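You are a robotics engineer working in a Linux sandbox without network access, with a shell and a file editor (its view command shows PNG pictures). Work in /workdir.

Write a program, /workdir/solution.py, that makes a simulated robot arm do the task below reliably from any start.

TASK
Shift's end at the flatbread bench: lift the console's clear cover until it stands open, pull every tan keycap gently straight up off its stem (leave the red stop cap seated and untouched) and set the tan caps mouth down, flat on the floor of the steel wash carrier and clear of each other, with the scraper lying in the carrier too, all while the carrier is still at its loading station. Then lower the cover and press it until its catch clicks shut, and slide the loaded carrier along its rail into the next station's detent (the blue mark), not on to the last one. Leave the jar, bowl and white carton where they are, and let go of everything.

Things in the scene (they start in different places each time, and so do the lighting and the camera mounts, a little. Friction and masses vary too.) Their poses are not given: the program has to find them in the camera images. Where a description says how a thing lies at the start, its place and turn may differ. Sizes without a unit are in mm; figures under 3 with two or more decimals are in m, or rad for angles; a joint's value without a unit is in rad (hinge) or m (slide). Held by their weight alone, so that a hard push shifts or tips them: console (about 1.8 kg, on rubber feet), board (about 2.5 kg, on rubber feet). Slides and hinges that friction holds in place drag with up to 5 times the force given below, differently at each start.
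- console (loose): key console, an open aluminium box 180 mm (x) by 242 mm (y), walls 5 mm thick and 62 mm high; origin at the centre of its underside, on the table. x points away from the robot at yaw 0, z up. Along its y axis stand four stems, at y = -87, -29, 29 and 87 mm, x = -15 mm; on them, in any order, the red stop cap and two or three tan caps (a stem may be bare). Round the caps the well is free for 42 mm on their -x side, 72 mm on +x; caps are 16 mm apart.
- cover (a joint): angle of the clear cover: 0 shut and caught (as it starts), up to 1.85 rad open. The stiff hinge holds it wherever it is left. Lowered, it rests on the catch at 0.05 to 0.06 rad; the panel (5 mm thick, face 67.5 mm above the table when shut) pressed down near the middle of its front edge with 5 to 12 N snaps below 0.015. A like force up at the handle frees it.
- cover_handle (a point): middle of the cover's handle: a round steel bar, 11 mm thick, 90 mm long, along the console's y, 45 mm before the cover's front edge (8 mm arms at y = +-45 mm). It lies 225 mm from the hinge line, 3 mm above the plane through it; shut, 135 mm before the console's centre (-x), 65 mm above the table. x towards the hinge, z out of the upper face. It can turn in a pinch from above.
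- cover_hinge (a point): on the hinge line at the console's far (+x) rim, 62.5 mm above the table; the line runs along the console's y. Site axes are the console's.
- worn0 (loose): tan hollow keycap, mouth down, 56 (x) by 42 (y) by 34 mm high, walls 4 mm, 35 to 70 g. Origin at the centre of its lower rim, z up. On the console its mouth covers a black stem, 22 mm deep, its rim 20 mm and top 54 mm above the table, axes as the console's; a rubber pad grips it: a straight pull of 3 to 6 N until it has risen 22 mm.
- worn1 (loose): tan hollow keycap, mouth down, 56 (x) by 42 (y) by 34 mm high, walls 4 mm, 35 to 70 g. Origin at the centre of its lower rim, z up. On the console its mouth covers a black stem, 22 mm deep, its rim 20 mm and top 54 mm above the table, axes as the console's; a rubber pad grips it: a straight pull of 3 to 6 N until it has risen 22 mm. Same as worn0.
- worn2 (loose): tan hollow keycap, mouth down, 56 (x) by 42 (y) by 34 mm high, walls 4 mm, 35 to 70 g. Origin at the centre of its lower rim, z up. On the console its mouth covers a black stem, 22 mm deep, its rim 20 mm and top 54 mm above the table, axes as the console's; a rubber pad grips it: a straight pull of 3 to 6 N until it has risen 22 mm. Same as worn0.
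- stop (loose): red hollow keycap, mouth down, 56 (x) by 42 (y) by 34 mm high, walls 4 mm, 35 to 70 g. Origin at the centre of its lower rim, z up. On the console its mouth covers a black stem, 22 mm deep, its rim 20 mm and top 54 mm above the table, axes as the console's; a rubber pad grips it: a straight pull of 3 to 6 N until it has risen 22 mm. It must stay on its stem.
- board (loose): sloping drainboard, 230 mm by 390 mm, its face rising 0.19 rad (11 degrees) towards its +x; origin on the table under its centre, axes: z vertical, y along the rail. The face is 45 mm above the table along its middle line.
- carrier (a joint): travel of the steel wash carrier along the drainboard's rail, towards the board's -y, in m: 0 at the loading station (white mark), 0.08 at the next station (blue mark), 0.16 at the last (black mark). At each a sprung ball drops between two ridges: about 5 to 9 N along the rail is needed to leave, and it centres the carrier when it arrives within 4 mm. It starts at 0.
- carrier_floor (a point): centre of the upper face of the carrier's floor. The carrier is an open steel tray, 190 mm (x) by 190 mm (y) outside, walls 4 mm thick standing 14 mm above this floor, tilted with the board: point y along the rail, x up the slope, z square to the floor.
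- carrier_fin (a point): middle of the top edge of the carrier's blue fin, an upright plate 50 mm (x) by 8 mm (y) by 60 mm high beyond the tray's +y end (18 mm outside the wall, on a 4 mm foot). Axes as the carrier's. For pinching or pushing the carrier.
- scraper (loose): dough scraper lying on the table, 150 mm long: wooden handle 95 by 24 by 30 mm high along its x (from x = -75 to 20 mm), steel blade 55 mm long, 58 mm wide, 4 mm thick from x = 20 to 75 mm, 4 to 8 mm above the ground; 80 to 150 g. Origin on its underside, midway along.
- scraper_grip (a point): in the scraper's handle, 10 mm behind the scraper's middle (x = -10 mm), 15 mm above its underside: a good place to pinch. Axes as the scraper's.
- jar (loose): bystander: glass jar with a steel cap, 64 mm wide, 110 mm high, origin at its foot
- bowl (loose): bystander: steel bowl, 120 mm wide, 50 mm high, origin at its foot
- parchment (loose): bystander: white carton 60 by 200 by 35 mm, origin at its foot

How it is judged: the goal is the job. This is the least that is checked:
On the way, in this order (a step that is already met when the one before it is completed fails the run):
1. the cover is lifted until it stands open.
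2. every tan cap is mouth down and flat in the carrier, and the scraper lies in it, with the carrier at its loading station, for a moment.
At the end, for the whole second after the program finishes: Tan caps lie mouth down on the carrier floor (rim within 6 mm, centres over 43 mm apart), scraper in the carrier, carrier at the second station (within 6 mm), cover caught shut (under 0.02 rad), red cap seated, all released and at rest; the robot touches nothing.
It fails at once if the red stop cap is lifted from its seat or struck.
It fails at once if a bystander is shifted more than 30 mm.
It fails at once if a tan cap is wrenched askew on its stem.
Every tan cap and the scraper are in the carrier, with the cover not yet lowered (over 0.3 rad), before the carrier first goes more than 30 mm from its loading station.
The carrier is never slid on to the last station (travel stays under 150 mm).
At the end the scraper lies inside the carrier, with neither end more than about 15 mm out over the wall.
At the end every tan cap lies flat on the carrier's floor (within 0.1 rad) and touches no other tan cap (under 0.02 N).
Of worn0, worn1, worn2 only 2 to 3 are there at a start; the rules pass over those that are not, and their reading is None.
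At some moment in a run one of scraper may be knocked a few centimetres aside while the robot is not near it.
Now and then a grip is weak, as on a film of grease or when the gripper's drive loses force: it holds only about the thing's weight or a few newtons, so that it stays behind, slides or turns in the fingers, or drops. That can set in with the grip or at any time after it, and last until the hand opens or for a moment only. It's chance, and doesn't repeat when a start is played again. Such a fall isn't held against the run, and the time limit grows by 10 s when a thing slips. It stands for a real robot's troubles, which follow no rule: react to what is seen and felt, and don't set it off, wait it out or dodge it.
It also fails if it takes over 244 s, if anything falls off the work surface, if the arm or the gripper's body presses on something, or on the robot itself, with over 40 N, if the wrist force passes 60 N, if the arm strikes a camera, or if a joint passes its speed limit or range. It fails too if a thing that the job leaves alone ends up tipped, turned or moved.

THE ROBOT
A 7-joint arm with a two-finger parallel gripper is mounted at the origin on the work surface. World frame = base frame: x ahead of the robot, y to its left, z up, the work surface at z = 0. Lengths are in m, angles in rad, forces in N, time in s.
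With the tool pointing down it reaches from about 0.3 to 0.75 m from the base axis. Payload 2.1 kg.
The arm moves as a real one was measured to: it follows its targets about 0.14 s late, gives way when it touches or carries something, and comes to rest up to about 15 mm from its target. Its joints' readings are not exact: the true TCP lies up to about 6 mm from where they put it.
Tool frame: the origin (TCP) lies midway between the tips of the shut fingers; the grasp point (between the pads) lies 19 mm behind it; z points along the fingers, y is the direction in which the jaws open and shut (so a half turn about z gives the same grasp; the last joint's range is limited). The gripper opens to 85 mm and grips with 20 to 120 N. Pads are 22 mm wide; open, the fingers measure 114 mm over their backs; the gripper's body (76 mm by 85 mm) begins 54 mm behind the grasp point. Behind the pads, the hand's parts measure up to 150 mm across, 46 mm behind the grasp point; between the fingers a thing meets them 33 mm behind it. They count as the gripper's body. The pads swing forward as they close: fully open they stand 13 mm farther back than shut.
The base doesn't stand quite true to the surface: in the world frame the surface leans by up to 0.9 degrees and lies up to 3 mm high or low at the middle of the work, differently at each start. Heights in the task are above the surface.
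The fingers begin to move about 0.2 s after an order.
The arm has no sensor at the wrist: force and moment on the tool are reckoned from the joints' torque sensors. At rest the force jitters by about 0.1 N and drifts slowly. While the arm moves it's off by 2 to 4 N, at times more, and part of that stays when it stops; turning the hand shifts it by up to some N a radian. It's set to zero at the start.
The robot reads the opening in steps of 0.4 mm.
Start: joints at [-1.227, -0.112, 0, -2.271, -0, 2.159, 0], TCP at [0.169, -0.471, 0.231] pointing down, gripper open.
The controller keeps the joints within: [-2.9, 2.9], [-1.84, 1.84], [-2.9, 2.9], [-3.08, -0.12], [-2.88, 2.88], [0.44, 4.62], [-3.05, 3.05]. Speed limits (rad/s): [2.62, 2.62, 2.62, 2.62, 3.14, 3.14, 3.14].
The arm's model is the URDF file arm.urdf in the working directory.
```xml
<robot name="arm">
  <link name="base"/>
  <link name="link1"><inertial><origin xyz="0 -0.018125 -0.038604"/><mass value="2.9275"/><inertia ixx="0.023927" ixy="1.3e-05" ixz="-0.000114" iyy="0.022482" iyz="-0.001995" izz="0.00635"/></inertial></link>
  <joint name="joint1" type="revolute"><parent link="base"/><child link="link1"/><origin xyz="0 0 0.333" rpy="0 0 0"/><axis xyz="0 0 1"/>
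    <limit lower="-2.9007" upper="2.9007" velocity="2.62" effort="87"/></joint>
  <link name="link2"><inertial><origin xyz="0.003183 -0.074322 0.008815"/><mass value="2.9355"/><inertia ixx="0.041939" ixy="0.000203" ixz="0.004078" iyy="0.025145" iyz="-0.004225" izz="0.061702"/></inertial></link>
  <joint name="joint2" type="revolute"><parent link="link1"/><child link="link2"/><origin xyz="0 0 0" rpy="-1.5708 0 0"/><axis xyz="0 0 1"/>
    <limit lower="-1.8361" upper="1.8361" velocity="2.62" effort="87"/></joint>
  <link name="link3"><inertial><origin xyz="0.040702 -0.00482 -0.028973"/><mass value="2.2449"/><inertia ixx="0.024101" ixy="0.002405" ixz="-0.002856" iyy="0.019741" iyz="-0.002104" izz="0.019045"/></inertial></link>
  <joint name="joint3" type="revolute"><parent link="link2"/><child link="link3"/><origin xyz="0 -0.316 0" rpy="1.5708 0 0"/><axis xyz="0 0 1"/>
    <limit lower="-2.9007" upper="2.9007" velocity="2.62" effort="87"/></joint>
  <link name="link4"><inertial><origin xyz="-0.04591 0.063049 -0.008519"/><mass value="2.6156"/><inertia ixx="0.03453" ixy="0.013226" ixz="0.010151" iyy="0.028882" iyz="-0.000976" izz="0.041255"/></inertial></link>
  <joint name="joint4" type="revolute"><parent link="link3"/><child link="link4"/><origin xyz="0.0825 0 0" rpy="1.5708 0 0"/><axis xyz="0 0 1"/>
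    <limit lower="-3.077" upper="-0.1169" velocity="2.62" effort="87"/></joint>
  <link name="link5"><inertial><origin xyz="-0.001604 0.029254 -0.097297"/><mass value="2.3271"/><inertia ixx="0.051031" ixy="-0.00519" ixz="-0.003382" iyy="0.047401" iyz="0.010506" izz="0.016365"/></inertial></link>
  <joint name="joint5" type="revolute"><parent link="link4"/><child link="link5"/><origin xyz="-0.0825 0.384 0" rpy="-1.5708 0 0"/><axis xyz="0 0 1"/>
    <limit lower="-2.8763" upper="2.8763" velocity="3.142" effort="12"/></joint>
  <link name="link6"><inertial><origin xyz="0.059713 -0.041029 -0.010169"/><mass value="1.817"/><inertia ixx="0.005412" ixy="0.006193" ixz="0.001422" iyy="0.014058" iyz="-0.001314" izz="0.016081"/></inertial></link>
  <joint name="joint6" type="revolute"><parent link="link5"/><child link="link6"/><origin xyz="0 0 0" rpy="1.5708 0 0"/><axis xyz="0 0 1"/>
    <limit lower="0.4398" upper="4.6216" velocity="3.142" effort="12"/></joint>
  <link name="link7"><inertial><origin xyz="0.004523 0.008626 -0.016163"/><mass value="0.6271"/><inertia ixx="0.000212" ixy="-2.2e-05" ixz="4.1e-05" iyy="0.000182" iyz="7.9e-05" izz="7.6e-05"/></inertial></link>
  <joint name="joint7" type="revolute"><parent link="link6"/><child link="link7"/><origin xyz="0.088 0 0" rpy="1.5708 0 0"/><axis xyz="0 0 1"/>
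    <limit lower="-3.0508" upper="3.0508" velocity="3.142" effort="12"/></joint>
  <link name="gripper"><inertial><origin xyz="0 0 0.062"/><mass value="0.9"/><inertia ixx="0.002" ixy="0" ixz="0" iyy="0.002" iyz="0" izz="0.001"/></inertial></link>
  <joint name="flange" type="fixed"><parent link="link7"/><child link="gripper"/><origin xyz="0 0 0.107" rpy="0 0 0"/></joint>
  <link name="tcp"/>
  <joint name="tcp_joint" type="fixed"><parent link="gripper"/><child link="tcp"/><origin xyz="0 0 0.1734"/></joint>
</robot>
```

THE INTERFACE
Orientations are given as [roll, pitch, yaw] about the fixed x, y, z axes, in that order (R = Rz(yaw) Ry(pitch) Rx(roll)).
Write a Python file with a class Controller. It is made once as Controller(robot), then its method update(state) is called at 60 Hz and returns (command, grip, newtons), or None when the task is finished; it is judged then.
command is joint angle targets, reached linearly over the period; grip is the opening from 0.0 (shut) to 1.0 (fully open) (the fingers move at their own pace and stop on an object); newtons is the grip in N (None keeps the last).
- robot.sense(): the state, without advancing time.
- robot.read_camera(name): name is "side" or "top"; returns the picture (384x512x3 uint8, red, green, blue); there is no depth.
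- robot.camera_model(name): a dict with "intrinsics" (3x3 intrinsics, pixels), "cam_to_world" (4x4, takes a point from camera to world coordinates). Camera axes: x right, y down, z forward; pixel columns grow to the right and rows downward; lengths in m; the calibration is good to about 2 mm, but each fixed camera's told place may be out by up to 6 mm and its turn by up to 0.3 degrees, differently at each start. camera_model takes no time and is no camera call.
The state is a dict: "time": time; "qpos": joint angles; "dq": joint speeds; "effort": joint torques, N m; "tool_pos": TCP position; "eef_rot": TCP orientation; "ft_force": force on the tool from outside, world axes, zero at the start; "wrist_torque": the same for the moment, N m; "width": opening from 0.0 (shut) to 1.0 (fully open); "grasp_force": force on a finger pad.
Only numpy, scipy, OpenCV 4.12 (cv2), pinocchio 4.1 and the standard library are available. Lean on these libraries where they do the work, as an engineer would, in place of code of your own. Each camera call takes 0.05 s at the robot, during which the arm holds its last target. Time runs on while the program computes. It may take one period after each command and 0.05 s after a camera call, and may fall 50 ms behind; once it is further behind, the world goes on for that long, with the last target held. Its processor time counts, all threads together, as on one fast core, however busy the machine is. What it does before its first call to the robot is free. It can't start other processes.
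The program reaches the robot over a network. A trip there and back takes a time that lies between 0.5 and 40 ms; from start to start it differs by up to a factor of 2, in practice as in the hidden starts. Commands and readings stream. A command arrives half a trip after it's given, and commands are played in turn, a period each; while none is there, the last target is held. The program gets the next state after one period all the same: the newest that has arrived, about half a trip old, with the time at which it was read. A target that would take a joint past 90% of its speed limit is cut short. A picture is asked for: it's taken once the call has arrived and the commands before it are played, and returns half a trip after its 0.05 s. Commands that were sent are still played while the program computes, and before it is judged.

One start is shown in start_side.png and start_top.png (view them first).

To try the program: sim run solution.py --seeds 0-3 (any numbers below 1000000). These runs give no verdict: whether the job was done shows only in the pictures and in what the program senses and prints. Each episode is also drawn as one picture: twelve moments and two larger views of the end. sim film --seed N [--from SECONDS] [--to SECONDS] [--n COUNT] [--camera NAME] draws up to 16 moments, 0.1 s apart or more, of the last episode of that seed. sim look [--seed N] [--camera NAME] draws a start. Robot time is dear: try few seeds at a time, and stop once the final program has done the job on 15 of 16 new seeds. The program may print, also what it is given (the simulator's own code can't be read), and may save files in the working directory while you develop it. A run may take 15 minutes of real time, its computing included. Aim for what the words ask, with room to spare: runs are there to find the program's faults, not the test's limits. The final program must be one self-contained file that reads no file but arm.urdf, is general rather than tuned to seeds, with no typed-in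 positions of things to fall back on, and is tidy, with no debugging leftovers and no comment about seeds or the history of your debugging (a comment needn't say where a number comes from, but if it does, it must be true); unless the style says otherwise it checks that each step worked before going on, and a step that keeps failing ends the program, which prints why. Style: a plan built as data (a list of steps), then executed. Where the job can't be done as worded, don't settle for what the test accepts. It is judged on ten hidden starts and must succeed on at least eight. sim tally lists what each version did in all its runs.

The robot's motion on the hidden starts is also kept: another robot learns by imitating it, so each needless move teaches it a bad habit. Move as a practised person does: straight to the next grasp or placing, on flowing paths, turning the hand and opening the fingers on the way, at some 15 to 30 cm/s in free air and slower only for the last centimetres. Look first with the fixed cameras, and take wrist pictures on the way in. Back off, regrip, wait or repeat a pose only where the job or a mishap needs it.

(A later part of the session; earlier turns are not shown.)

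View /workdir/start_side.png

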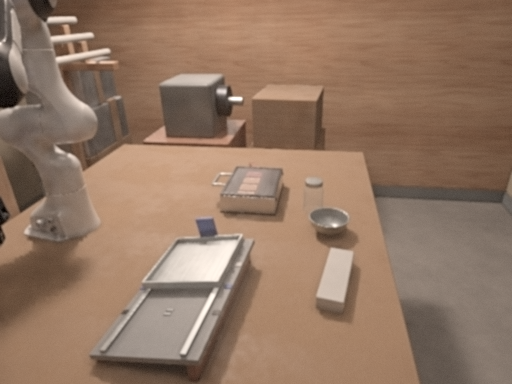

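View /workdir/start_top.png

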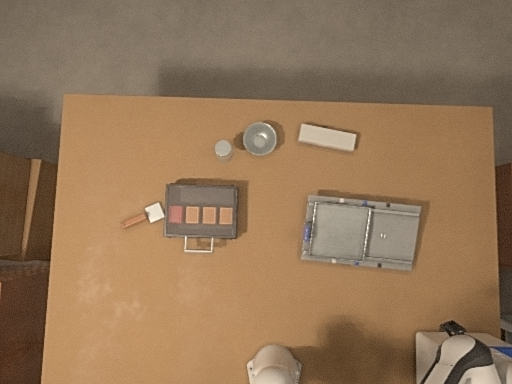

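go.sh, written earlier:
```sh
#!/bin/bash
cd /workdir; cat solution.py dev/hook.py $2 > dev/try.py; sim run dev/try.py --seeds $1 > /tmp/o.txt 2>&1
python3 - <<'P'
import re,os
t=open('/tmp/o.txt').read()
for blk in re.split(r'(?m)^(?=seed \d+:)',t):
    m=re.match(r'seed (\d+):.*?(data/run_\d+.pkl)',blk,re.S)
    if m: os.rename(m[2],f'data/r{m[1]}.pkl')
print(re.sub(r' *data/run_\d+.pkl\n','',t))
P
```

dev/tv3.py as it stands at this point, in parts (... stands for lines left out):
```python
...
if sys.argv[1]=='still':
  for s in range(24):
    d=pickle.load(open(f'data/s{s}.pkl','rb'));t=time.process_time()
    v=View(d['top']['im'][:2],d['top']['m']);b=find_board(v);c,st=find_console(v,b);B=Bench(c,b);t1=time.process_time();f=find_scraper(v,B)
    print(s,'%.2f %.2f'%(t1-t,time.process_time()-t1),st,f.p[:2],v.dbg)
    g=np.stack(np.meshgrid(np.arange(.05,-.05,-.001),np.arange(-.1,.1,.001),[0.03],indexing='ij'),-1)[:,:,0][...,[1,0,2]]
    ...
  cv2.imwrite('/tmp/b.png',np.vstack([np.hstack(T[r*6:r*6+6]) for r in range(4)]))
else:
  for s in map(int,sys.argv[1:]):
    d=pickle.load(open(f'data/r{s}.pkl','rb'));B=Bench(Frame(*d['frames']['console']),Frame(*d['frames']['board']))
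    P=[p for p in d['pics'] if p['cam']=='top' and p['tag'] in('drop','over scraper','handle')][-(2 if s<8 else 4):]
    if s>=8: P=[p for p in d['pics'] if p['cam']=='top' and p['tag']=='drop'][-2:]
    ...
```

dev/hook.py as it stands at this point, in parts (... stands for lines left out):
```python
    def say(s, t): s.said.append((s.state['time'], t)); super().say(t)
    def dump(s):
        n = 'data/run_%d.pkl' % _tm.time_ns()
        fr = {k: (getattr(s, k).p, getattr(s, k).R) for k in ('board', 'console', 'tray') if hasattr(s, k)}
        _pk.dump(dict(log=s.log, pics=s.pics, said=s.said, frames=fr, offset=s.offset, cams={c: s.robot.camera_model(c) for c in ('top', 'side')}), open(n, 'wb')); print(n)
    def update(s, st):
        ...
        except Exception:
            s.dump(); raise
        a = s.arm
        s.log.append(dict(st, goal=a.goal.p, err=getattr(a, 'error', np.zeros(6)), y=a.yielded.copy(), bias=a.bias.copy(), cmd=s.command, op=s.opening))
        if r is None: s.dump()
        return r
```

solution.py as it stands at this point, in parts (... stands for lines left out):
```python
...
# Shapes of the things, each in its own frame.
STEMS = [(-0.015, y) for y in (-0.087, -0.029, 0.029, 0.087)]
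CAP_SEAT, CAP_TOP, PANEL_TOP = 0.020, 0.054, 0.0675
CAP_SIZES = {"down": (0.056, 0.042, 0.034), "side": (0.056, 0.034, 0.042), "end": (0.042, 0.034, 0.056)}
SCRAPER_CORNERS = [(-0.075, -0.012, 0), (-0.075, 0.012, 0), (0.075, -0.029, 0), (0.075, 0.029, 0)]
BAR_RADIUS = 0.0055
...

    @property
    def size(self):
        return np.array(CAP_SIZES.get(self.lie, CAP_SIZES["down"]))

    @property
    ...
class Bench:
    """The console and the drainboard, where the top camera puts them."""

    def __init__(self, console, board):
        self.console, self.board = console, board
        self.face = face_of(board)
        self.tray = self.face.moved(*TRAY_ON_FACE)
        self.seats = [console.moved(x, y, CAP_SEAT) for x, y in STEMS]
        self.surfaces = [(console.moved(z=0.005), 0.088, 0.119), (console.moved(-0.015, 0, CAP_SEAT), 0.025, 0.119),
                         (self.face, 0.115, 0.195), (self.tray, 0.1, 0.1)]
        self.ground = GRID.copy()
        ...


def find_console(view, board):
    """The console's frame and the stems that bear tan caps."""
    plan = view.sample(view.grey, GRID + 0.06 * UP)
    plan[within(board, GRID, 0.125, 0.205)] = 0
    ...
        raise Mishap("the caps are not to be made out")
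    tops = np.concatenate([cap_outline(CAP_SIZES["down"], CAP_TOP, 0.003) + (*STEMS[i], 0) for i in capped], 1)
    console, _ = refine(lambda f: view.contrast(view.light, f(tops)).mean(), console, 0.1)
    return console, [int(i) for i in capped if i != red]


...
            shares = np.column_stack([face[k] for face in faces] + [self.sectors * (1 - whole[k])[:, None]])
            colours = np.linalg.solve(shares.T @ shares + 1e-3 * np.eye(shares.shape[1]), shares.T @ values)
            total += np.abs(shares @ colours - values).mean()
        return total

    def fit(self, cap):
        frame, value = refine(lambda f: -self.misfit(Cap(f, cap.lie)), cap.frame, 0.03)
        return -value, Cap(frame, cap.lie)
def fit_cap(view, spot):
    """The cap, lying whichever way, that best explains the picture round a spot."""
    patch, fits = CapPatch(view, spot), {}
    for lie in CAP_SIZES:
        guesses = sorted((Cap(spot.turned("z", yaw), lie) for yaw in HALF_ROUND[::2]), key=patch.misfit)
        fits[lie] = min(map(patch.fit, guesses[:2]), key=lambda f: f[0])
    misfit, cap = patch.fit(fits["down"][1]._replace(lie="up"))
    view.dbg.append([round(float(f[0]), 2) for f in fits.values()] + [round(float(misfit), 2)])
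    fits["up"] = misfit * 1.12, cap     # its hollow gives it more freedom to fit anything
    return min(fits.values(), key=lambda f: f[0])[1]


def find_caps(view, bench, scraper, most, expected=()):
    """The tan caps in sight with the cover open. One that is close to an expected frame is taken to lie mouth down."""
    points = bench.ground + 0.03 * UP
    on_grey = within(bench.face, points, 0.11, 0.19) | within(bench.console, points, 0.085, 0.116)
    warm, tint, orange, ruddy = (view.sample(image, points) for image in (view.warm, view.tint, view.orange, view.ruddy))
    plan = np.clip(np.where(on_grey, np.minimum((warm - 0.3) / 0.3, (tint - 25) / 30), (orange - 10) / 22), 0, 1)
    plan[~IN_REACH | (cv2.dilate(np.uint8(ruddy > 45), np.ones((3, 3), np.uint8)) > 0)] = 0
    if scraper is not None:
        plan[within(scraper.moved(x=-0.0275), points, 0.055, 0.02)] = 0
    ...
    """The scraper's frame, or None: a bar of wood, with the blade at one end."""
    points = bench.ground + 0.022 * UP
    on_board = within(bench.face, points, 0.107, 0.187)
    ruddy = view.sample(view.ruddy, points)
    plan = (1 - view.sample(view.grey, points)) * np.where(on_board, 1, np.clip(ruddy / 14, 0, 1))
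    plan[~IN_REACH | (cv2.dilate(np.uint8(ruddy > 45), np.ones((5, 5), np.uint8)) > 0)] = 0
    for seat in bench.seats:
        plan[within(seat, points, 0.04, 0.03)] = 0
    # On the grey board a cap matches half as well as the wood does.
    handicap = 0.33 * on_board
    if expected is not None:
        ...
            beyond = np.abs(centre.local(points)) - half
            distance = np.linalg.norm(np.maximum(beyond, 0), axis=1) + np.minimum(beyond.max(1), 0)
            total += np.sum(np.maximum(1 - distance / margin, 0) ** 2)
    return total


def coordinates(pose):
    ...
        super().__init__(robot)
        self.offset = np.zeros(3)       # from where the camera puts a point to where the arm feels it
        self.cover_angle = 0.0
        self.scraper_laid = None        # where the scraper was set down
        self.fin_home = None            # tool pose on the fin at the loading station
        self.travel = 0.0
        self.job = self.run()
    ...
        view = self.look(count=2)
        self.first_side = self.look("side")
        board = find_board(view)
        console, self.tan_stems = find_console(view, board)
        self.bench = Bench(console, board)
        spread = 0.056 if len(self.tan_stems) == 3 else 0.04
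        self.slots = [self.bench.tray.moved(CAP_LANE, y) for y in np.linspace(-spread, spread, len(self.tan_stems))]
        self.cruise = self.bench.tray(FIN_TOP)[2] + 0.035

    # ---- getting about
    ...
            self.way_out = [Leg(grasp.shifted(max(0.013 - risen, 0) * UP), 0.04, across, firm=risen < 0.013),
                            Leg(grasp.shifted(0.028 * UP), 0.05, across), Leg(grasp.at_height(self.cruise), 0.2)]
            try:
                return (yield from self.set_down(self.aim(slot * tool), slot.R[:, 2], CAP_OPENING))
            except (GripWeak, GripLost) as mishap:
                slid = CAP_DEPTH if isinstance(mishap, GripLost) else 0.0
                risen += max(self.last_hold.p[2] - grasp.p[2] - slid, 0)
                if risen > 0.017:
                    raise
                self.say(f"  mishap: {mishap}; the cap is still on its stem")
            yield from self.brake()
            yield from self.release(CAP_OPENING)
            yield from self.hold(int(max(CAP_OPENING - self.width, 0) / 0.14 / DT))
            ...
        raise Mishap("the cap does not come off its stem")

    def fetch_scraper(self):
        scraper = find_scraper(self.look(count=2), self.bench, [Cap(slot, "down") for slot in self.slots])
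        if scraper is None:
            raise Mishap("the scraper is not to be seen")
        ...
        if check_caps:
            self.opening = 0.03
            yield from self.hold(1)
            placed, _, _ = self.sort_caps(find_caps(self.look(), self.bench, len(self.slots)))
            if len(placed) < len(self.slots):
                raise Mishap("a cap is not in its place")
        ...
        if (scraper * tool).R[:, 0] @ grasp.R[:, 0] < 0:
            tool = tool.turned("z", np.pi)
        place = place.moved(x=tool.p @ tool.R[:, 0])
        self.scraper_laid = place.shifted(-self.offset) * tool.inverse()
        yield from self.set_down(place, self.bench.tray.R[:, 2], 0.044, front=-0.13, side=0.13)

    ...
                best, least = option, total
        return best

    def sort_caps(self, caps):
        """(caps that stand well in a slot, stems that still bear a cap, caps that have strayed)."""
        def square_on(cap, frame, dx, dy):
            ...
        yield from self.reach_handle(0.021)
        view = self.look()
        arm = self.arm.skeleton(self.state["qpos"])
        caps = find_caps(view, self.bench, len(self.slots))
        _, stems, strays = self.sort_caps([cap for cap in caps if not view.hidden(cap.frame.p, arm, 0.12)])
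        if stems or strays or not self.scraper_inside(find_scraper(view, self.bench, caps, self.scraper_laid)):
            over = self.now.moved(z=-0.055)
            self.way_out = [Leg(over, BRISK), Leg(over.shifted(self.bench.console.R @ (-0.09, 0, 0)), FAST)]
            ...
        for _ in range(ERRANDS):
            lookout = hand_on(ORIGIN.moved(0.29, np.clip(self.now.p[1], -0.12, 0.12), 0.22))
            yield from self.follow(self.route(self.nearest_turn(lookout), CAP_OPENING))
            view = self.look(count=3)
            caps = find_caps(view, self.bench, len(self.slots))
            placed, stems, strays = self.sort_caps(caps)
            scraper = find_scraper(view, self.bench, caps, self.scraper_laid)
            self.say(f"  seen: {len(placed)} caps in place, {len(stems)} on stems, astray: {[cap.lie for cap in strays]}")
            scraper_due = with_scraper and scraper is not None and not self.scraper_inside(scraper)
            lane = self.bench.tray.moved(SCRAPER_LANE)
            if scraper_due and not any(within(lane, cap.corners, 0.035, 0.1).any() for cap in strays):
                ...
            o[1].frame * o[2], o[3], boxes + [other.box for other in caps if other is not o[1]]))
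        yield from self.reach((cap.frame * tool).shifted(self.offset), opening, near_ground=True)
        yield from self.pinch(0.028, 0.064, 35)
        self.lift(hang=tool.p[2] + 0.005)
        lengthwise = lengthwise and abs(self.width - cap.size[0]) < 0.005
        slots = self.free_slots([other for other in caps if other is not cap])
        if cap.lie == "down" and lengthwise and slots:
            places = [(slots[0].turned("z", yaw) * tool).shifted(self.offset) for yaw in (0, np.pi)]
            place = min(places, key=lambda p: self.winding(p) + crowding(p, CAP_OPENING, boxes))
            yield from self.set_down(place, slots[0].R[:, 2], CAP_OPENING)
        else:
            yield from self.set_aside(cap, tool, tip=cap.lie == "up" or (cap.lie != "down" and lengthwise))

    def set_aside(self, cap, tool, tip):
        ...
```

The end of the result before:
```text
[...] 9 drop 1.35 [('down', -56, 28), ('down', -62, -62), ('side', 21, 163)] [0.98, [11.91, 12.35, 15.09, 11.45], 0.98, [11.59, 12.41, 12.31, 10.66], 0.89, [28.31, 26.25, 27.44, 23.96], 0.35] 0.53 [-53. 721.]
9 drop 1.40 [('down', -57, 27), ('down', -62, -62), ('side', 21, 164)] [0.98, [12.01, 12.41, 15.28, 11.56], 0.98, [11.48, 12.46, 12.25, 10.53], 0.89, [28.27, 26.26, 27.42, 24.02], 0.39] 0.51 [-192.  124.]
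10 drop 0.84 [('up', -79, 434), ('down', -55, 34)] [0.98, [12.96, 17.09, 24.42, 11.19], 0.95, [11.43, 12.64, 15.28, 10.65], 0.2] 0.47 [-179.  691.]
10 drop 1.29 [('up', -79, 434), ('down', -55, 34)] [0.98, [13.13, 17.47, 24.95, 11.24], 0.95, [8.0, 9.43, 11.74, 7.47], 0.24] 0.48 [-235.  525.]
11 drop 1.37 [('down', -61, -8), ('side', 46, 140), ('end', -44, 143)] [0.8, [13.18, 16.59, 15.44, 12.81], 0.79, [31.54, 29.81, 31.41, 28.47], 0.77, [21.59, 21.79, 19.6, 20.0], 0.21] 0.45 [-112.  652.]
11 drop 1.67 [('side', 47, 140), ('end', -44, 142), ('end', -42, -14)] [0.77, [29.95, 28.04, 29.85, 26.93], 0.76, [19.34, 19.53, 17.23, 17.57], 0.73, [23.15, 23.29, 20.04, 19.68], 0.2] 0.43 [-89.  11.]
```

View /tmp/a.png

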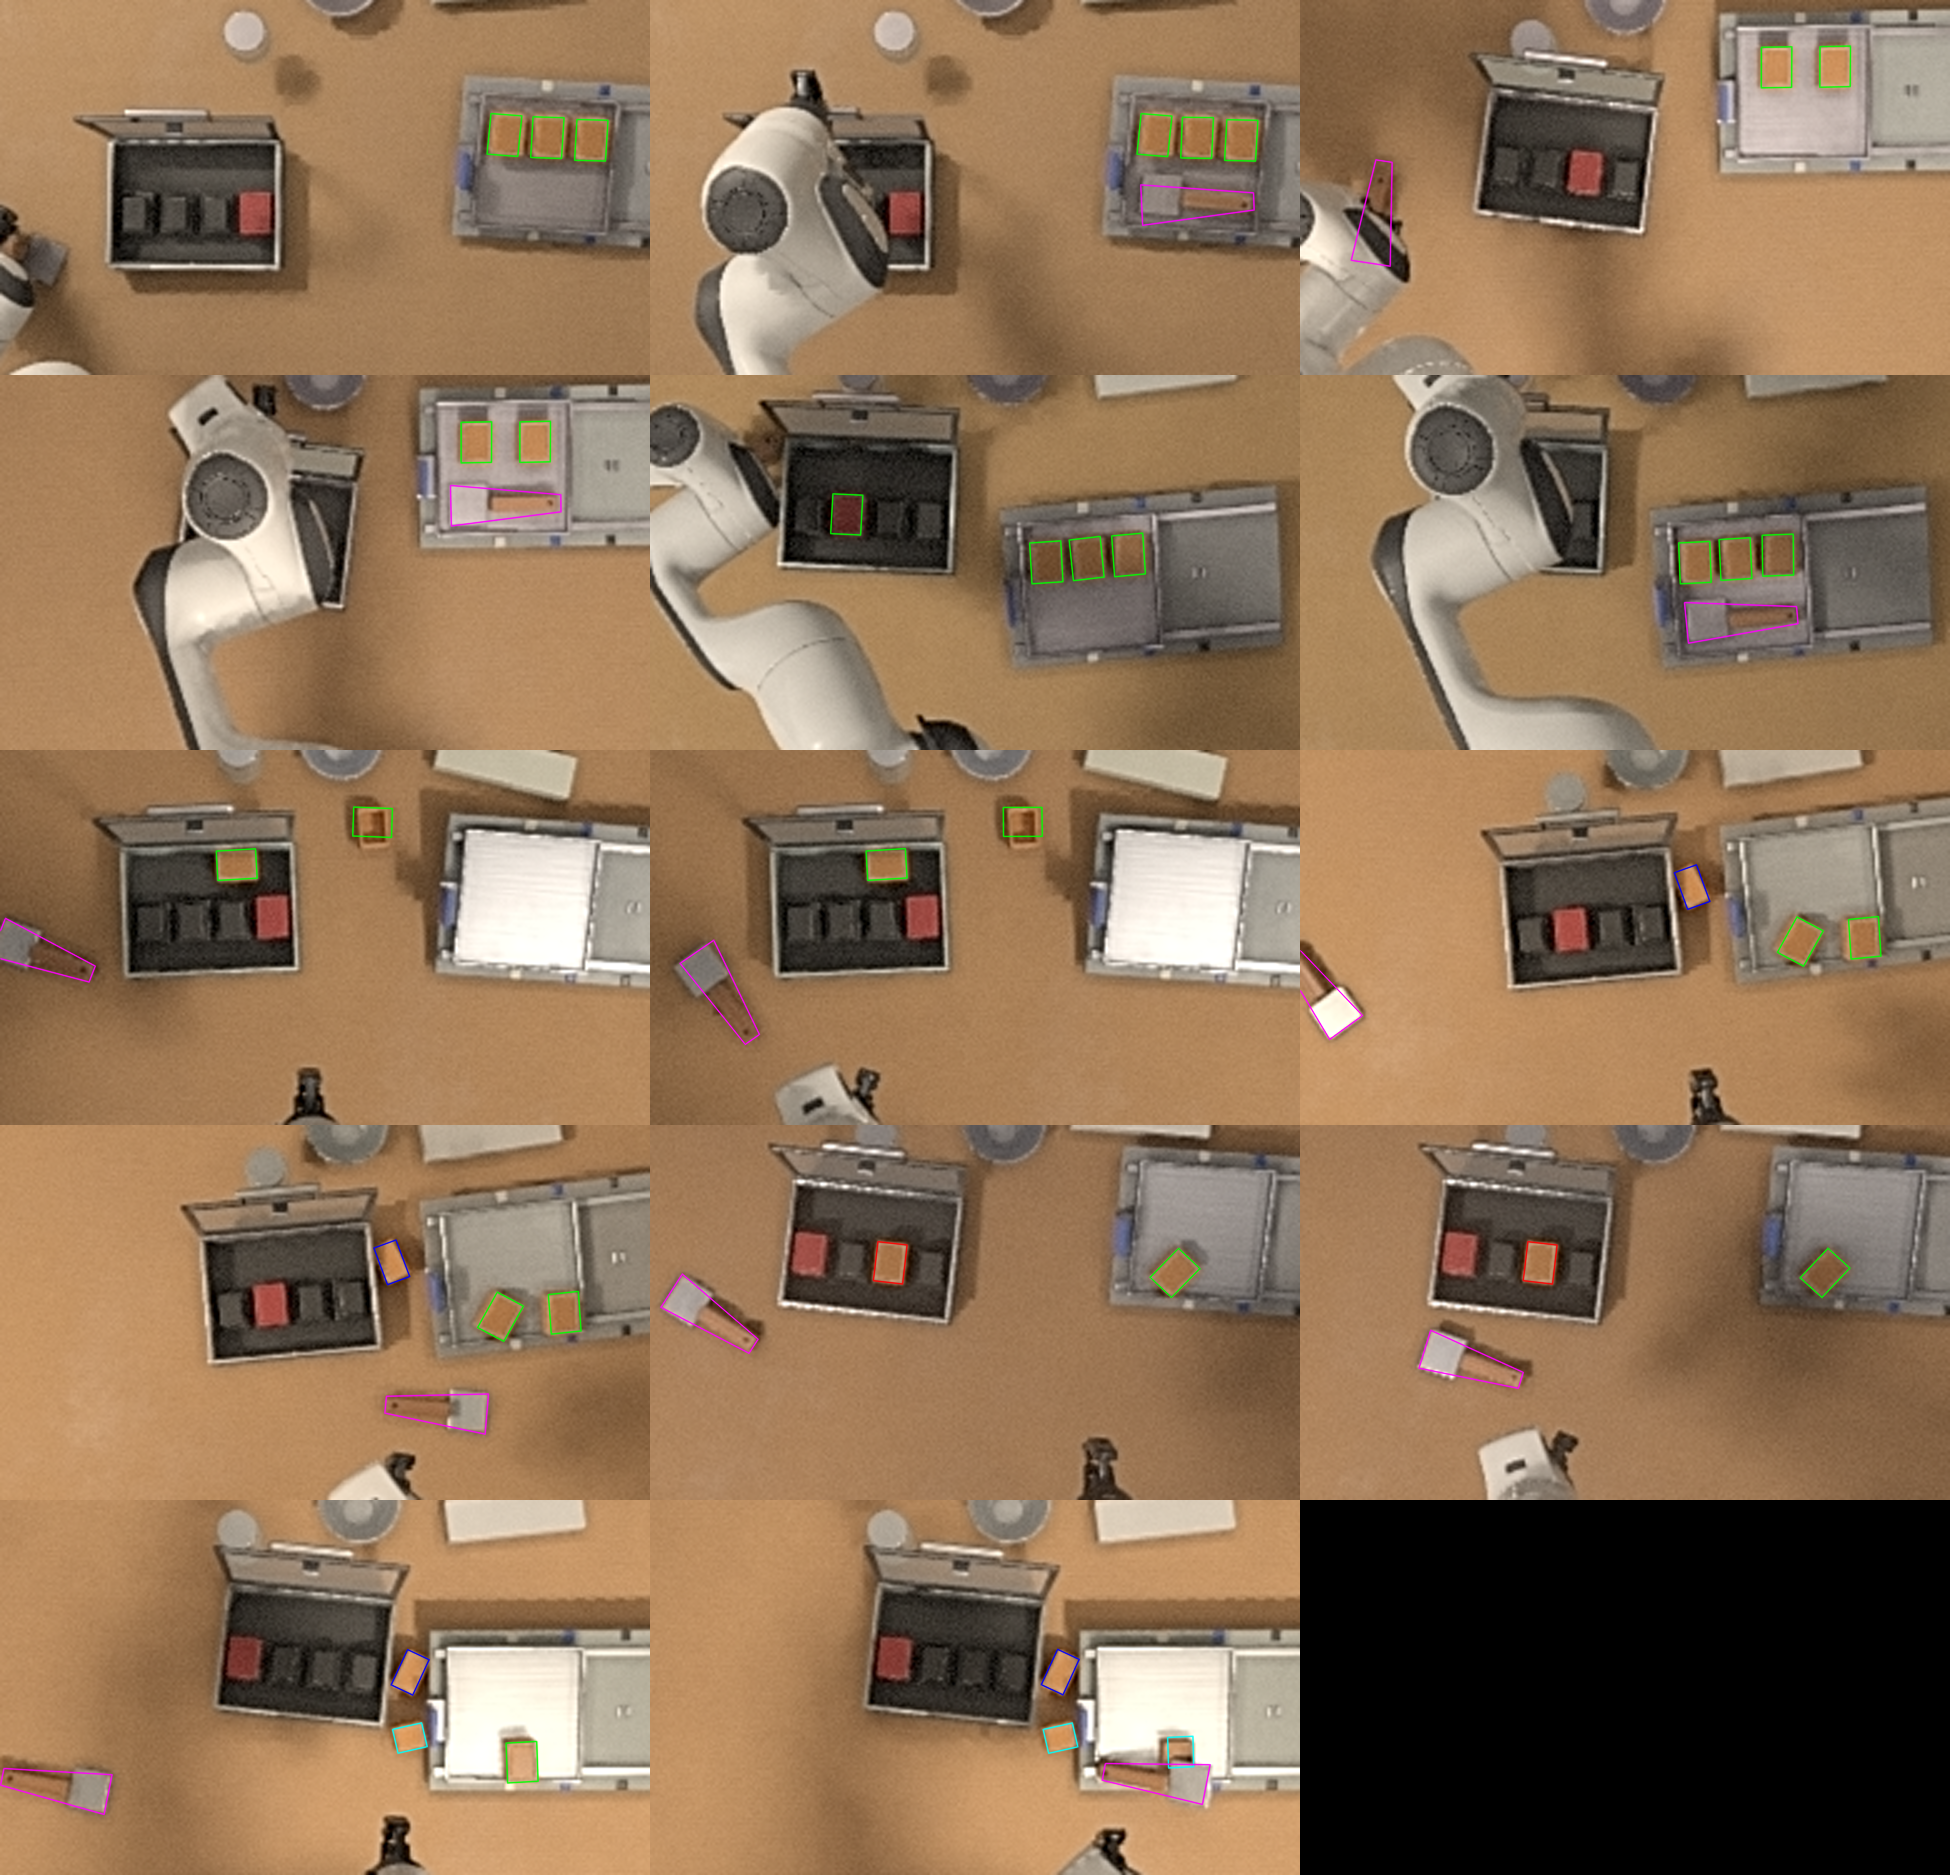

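```bash
cd /workdir; python3 - <<'E'
s=open('solution.py').read()
def R(a,b,n=1):
    global s
    assert s.count(a)>=1,a
    s=s.replace(a,b)
R("""        return total

    def fit(""","""        return total - 1.5 * self.view.sharpness(cap.frame(cap_outline(cap.size, cap.size[2], 0.0025, 6))).mean()

    def hollowness(self, cap):
        \"\"\"How much darker than its rim the dark part of a cap's upper face is.\"\"\"
        rim, *inside = (self.view.sample(self.view.light, cap.frame(cap_outline(cap.size, cap.size[2], gap)[0]))
                        for gap in (0.003, 0.008, 0.012, 0.016))
        return 1 - np.percentile(inside, 20) / np.median(rim)

    def fit(""")
a=s.index("    for lie in CAP_SIZES:\n        guesses");b=s.index("def find_caps")
s=s[:a]+'''    for lie in CAP_SIZES:
        guesses = sorted((Cap(spot.turned("z", yaw), lie) for yaw in HALF_ROUND[::2]), key=patch.misfit)
        fits[lie] = min(map(patch.fit, guesses[:3]), key=lambda f: f[0])
    view.dbg.append([round(float(f[0]), 1) for f in fits.values()] + [round(float(patch.hollowness(fits["up"][1])), 2)])
    if patch.hollowness(fits["up"][1]) < 0.14:
        del fits["up"]
    return min(fits.values(), key=lambda f: f[0])[1]


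'''+s[b:]
R('''CAP_SIZES = {"down": (0.056, 0.042, 0.034), "side"''','''CAP_SIZES = {"down": (0.056, 0.042, 0.034), "up": (0.056, 0.042, 0.034),
             "side"''')
R('''np.array(CAP_SIZES.get(self.lie, CAP_SIZES["down"]))''','np.array(CAP_SIZES[self.lie])')
R("def __init__(self, console, board):\n        self.console, self.board = console, board","def __init__(self, console, board, red_stem):\n        self.console = console")
R("        self.surfaces =","        self.stop_cap = self.seats[red_stem]\n        self.surfaces =")
R('''"""The console's frame and the stems that bear tan caps."""''','''"""The console's frame, the stem that bears the red cap and those that bear tan ones."""''')
R("return console, [int(i)","return console, red, [int(i)")
R("""    warm, tint, orange, ruddy = (view.sample(image, points) for image in (view.warm, view.tint, view.orange, view.ruddy))""","""    warm, tint, orange = (view.sample(image, points) for image in (view.warm, view.tint, view.orange))""")
R("""    plan[~IN_REACH | (cv2.dilate(np.uint8(ruddy > 45), np.ones((3, 3), np.uint8)) > 0)] = 0""","""    plan[~IN_REACH | within(bench.stop_cap, points, 0.034, 0.029)] = 0""")
R("""    ruddy = view.sample(view.ruddy, points)
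    plan = (1 - view.sample(view.grey, points)) * np.where(on_board, 1, np.clip(ruddy / 14, 0, 1))
    plan[~IN_REACH | (cv2.dilate(np.uint8(ruddy > 45), np.ones((5, 5), np.uint8)) > 0)] = 0
    for seat in bench.seats:
        plan[within(seat, points, 0.04, 0.03)] = 0
""","""    plan = (1 - view.sample(view.grey, points)) * np.where(on_board, 1, np.clip(view.sample(view.ruddy, points) / 14, 0, 1))
    plan[~IN_REACH | within(bench.console.moved(x=-0.015), points, 0.04, 0.121)] = 0
""")
R("""        console, self.tan_stems = find_console(view, board)
        self.bench = Bench(console, board)""","""        console, red_stem, self.tan_stems = find_console(view, board)
        self.bench = Bench(console, board, red_stem)
        self.scraper = find_scraper(view, self.bench)""")
R("        self.scraper_laid = None        # where the scraper was set down\n","        self.scraper = None             # where the scraper was last seen or set down\n        self.stood = []                 # where caps are known to stand mouth down\n")
R("self.scraper_laid = place","self.scraper = place")
R("""        self.cruise = self.bench""","""        self.stood = [self.bench.seats[stem] for stem in self.tan_stems]
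        self.cruise = self.bench""")
R("""                return (yield from self.set_down(self.aim(slot * tool), slot.R[:, 2], CAP_OPENING))
""","""                yield from self.set_down(self.aim(slot * tool), slot.R[:, 2], CAP_OPENING)
                return self.stood.append(slot)
""")
R("""                if risen > 0.017:
                    raise
""","""                if risen > 0.017:
                    self.stood = [frame for frame in self.stood if frame is not self.bench.seats[stem]]
                    raise
""")
R("""            yield from self.set_down(place, slots[0].R[:, 2], CAP_OPENING)
""","""            yield from self.set_down(place, slots[0].R[:, 2], CAP_OPENING)
            self.stood.append(slots[0])
""")
R("""        self.lift(hang=""","""        self.stood = [frame for frame in self.stood if not within(frame, cap.frame.p, 0.025, 0.025)]
        self.lift(hang=""")
R("""find_scraper(self.look(count=2), self.bench, [Cap(slot, "down") for slot in self.slots])""","find_scraper(self.look(), self.bench, self.scraper)")
R("find_caps(self.look(), self.bench, len(self.slots))","find_caps(self.look(), self.bench, scraper, len(self.slots), self.stood)")
R("""        caps = find_caps(view, self.bench, len(self.slots))
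        _, stems""","""        scraper, caps = self.take_stock(view)
        _, stems""")
R("self.scraper_inside(find_scraper(view, self.bench, caps, self.scraper_laid))","self.scraper_inside(scraper)")
R("""            view = self.look(count=3)
            caps = find_caps(view, self.bench, len(self.slots))
""","""            scraper, caps = self.take_stock(self.look(count=3))
""")
R("            scraper = find_scraper(view, self.bench, caps, self.scraper_laid)\n","")
R("""    def sort_caps(""","""    def take_stock(self, view):
        scraper = find_scraper(view, self.bench, self.scraper)
        return scraper, find_caps(view, self.bench, scraper, len(self.slots), self.stood)

    def sort_caps(""")
open('solution.py','w').write(s)
s=open('dev/tv3.py').read()
s=s.replace("c,st=find_console(v,b);B=Bench(c,b)","c,red,st=find_console(v,b);B=Bench(c,b,red)")
s=s.replace("B=Bench(Frame(*d['frames']['console']),Frame(*d['frames']['board']))","v=View([d['pics'][0]['im']],d['cams']['top']);b=find_board(v);c,red,st=find_console(v,b);B=Bench(c,b,red)")
open('dev/tv3.py','w').write(s)
s=open('dev/hook.py').read()
s=s.replace("for k in ('board', 'console', 'tray') if hasattr(s, k)","for k in ()").replace("err=getattr(a, 'error', np.zeros(6))","err=np.r_[a.past[0][0].p+a.yielded-s.now.p,turn(s.now.R,a.past[0][0].R)]")
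open('dev/hook.py','w').write(s)
E
python3 dev/tv3.py 3 4 5 8 9 10 11; dev/go.sh 0-1,6,19
```

```text
3 over scraper 3.74 [('down', 39, 1), ('down', 40, -56), ('down', 40, 57)] [0.99, [5.6, 4.8, 7.4, 10.3, 0.03], 0.98, [2.4, 1.2, 4.4, 9.8, 0.02], 0.98, [6.3, 4.9, 11.5, 10.0, 0.05], 0.19] 0.17 None
3 handle 2.49 [('down', 39, 1), ('down', 40, -56), ('down', 39, 58)] [0.99, [5.4, 4.7, 7.1, 9.9, 0.03], 0.98, [2.2, 1.1, 4.0, 9.7, 0.02], 0.97, [5.7, 4.4, 10.9, 9.3, 0.04], 0.19] 0.42 [-54.  -8.]
travel 0.08250000000000009
4 over scraper 1.95 [('down', 38, -40), ('down', 38, 40)] [0.94, [0.2, -0.6, 3.6, 9.5, 0.01], 0.93, [-0.3, -1.0, 2.2, 7.7, 0.02], 0.09] 0.32 [-170.  613.]
4 handle 2.10 [('down', 38, -40), ('down', 38, 40)] [0.94, [-0.0, -0.9, 3.1, 8.9, 0.01], 0.94, [-0.9, -1.5, 1.5, 6.5, 0.03], 0.09] 0.52 [-50.  -4.]
travel 0.08350000000000009
5 over scraper 2.72 [('down', 40, 1), ('down', 40, -54), ('down', 40, 57)] [0.96, [6.0, 5.6, 8.1, 8.5, 0.04], 0.94, [4.1, 3.7, 6.4, 7.1, 0.1], 0.93, [5.0, 4.5, 6.6, 7.4, 0.05], 0.16] 0.18 None
5 handle 3.00 [('down', 40, 3), ('down', 40, -53), ('down', 39, 58)] [0.98, [4.9, 4.3, 10.9, 7.8, 0.03], 0.96, [2.1, 1.6, 6.3, 3.9, 0.02], 0.94, [5.9, 4.9, 8.8, 11.3, 0.01], 0.16] 0.46 [-47.   1.]
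8 drop 1.84 [('down', 11, 410), ('up', 81, 221)] [0.96, [0.6, -0.3, 3.0, 13.2, 0.04], 0.87, [3.5, 3.3, 4.5, 4.1, 0.18], 0.23] 0.4 [-135.  675.]
8 drop 2.58 [('down', 11, 410), ('up', 81, 222)] [0.96, [0.8, -0.2, 3.0, 13.1, 0.04], 0.88, [3.3, 3.1, 4.4, 3.9, 0.16], 0.23] 0.43 [-187.  628.]
9 drop 3.03 [('down', -56, 27), ('down', -63, -63), ('side', 22, 165)] [0.98, [2.3, 1.9, 2.8, 7.9, 0.0], 0.98, [3.5, 2.5, 4.0, 5.2, 0.02], 0.89, [16.6, 15.0, 13.8, 16.2, -0.0], 0.38] 0.53 [-55. 721.]
9 drop 3.42 [('down', -56, 27), ('down', -63, -63), ('side', 22, 166)] [0.98, [2.5, 2.0, 2.7, 8.1, 0.0], 0.98, [3.4, 2.4, 3.9, 5.1, 0.02], 0.89, [16.5, 14.8, 13.7, 16.1, 0.02], 0.39] 0.51 [-192.  123.]
10 drop 1.98 [('down', -76, 435), ('down', -54, 34)] [0.98, [-1.3, -3.4, 5.0, 14.3, 0.02], 0.95, [2.3, 1.5, 4.2, 9.3, 0.01], 0.21] 0.47 [-176.  692.]
10 drop 2.25 [('down', -76, 436), ('down', -55, 34)] [0.98, [-1.4, -3.6, 5.2, 14.7, 0.02], 0.95, [0.5, 0.0, 2.9, 6.2, 0.04], 0.26] 0.48 [-232.  526.]
11 drop 2.98 [('down', -61, -8), ('side', 47, 139), ('end', -42, 142)] [0.8, [2.1, 1.8, 8.7, 7.2, -0.02], 0.79, [19.5, 17.6, 16.3, 21.0, -0.24], 0.77, [12.8, 11.2, 11.9, 7.7, -0.12], 0.18] 0.45 [-111.  652.]
11 drop 3.63 [('side', 47, 139), ('end', -42, 142), ('end', -39, -8)] [0.77, [18.1, 16.0, 14.4, 19.5, -0.25], 0.76, [10.7, 9.0, 10.2, 5.8, -0.11], 0.73, [12.8, 9.9, 14.0, 6.1, 0.25], 0.19] 0.43 [-88.  11.]
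seed 0: ran (52.54 s, 1.15 s of it while the program computed)
  peaks (forces smoothed over 0.04 s; joint_speed as a share of its limit): {'wrist_N': 24.77, 'joint_speed': 0.53}
  printed:
       0.0 s  open the cover
       8.8 s  move the cap on stem 1 to the carrier
      15.8 s    set down +1 mm from the expected height
      16.1 s  move the cap on stem 3 to the carrier
      24.3 s    set down +2 mm from the expected height
      24.6 s  move the scraper to the carrier
      34.3 s    set down +0 mm from the expected height
      34.7 s  check the load
      38.0 s  lower the cover
      41.9 s  press the cover shut
      44.4 s    the panel stopped +1 mm from its shut height
      44.4 s  slide the carrier to the next station
      51.1 s    travel 79.8 mm as felt, 82.0 mm as seen
      51.1 s  the job is done
seed 1: ran (63.29 s, 1.32 s of it while the program computed)
  peaks (forces smoothed over 0.04 s; joint_speed as a share of its limit): {'wrist_N': 24.76, 'joint_speed': 0.45}
  printed:
       0.0 s  open the cover
       8.5 s  move the cap on stem 0 to the carrier
      15.2 s    set down +4 mm from the expected height
      15.6 s  move the cap on stem 1 to the carrier
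      22.6 s    set down +5 mm from the expected height
      22.9 s  move the scraper to the carrier
      31.9 s    set down +18 mm from the expected height
      32.2 s  check the load
      35.5 s    mishap: the load does not look right
      38.2 s    seen: 2 caps in place, 0 on stems, astray: []
      43.6 s    set down +7 mm from the expected height
      45.5 s    seen: 2 caps in place, 0 on stems, astray: []
      45.5 s  lower the cover
      52.5 s  press the cover shut
      55.1 s    the panel stopped -2 mm from its shut height
      55.1 s  slide the carrier to the next station
      61.8 s    travel 79.9 mm as felt, 82.0 mm as seen
      61.8 s  the job is done
seed 6: ran (61.5 s, 0.86 s of it while the program computed)
  peaks (forces smoothed over 0.04 s; joint_speed as a share of its limit): {'wrist_N': 24.6, 'joint_speed': 0.49}
  printed:
       0.0 s  open the cover
       8.3 s  move the cap on stem 1 to the carrier
      11.7 s    mishap: the grip went weak; the cap is still on its stem
      17.1 s    set down +0 mm from the expected height
      17.4 s  move the cap on stem 2 to the carrier
      25.2 s    set down +2 mm from the expected height
      25.5 s  move the cap on stem 3 to the carrier
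      33.5 s    set down +2 mm from the expected height
      33.8 s  move the scraper to the carrier
      43.6 s    set down +2 mm from the expected height
      43.9 s  check the load
      47.1 s  lower the cover
      51.0 s  press the cover shut
      53.5 s    the panel stopped -0 mm from its shut height
      53.5 s  slide the carrier to the next station
      60.0 s    travel 78.2 mm as felt, 78.5 mm as seen
      60.0 s  the job is done
seed 19: ran (130.07 s, 5.74 s of it while the program computed)
  peaks (forces smoothed over 0.04 s; joint_speed as a share of its limit): {'wrist_N': 21.84, 'joint_speed': 0.91}
  printed:
       0.0 s  open the cover
       8.5 s  move the cap on stem 0 to the carrier
      16.4 s    set down +1 mm from the expected height
      16.7 s  move the cap on stem 2 to the carrier
      26.5 s    set down +2 mm from the expected height
      26.8 s  move the cap on stem 3 to the carrier
      36.6 s    set down +3 mm from the expected height
      36.9 s  move the scraper to the carrier
      42.2 s    mishap: a cap is not in its place
      46.2 s    seen: 1 caps in place, 0 on stems, astray: ['up']
      57.1 s    set down -0 mm from the expected height
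      59.6 s    seen: 1 caps in place, 0 on stems, astray: ['up']
      63.8 s    tipping the cap over
      69.7 s    set down -10 mm from the expected height
      72.6 s    seen: 1 caps in place, 0 on stems, astray: ['side']
      77.1 s    tipping the cap over
      82.1 s    set down -13 mm from the expected height
      85.0 s    seen: 1 caps in place, 0 on stems, astray: ['up']
      89.3 s    tipping the cap over
      93.8 s    set down -4 mm from the expected height
      96.7 s    seen: 1 caps in place, 0 on stems, astray: ['side']
     101.2 s    tipping the cap over
     105.9 s    set down -7 mm from the expected height
     108.8 s    seen: 1 caps in place, 0 on stems, astray: ['down']
     118.4 s    set down +36 mm from the expected height
     121.1 s    seen: 2 caps in place, 0 on stems, astray: []
     121.1 s    mishap: part of the load is not to be found
     123.0 s    seen: 2 caps in place, 0 on stems, astray: []
     123.0 s    mishap: part of the load is not to be found
     124.8 s    seen: 2 caps in place, 0 on stems, astray: []
     124.8 s    mishap: part of the load is not to be found
     126.6 s    seen: 2 caps in place, 0 on stems, astray: []
     126.6 s    mishap: part of the load is not to be found
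     127.5 s  stopping: could not move the scraper to the carrier: part of the load is not to be found
seed 0 drawn, picture: /workdir/pics/film_40_0.png
seed 1 drawn, picture: /workdir/pics/film_40_1.png
seed 6 drawn, picture: /workdir/pics/film_40_6.png
seed 19 drawn, picture: /workdir/pics/film_40_19.png
4 run
```

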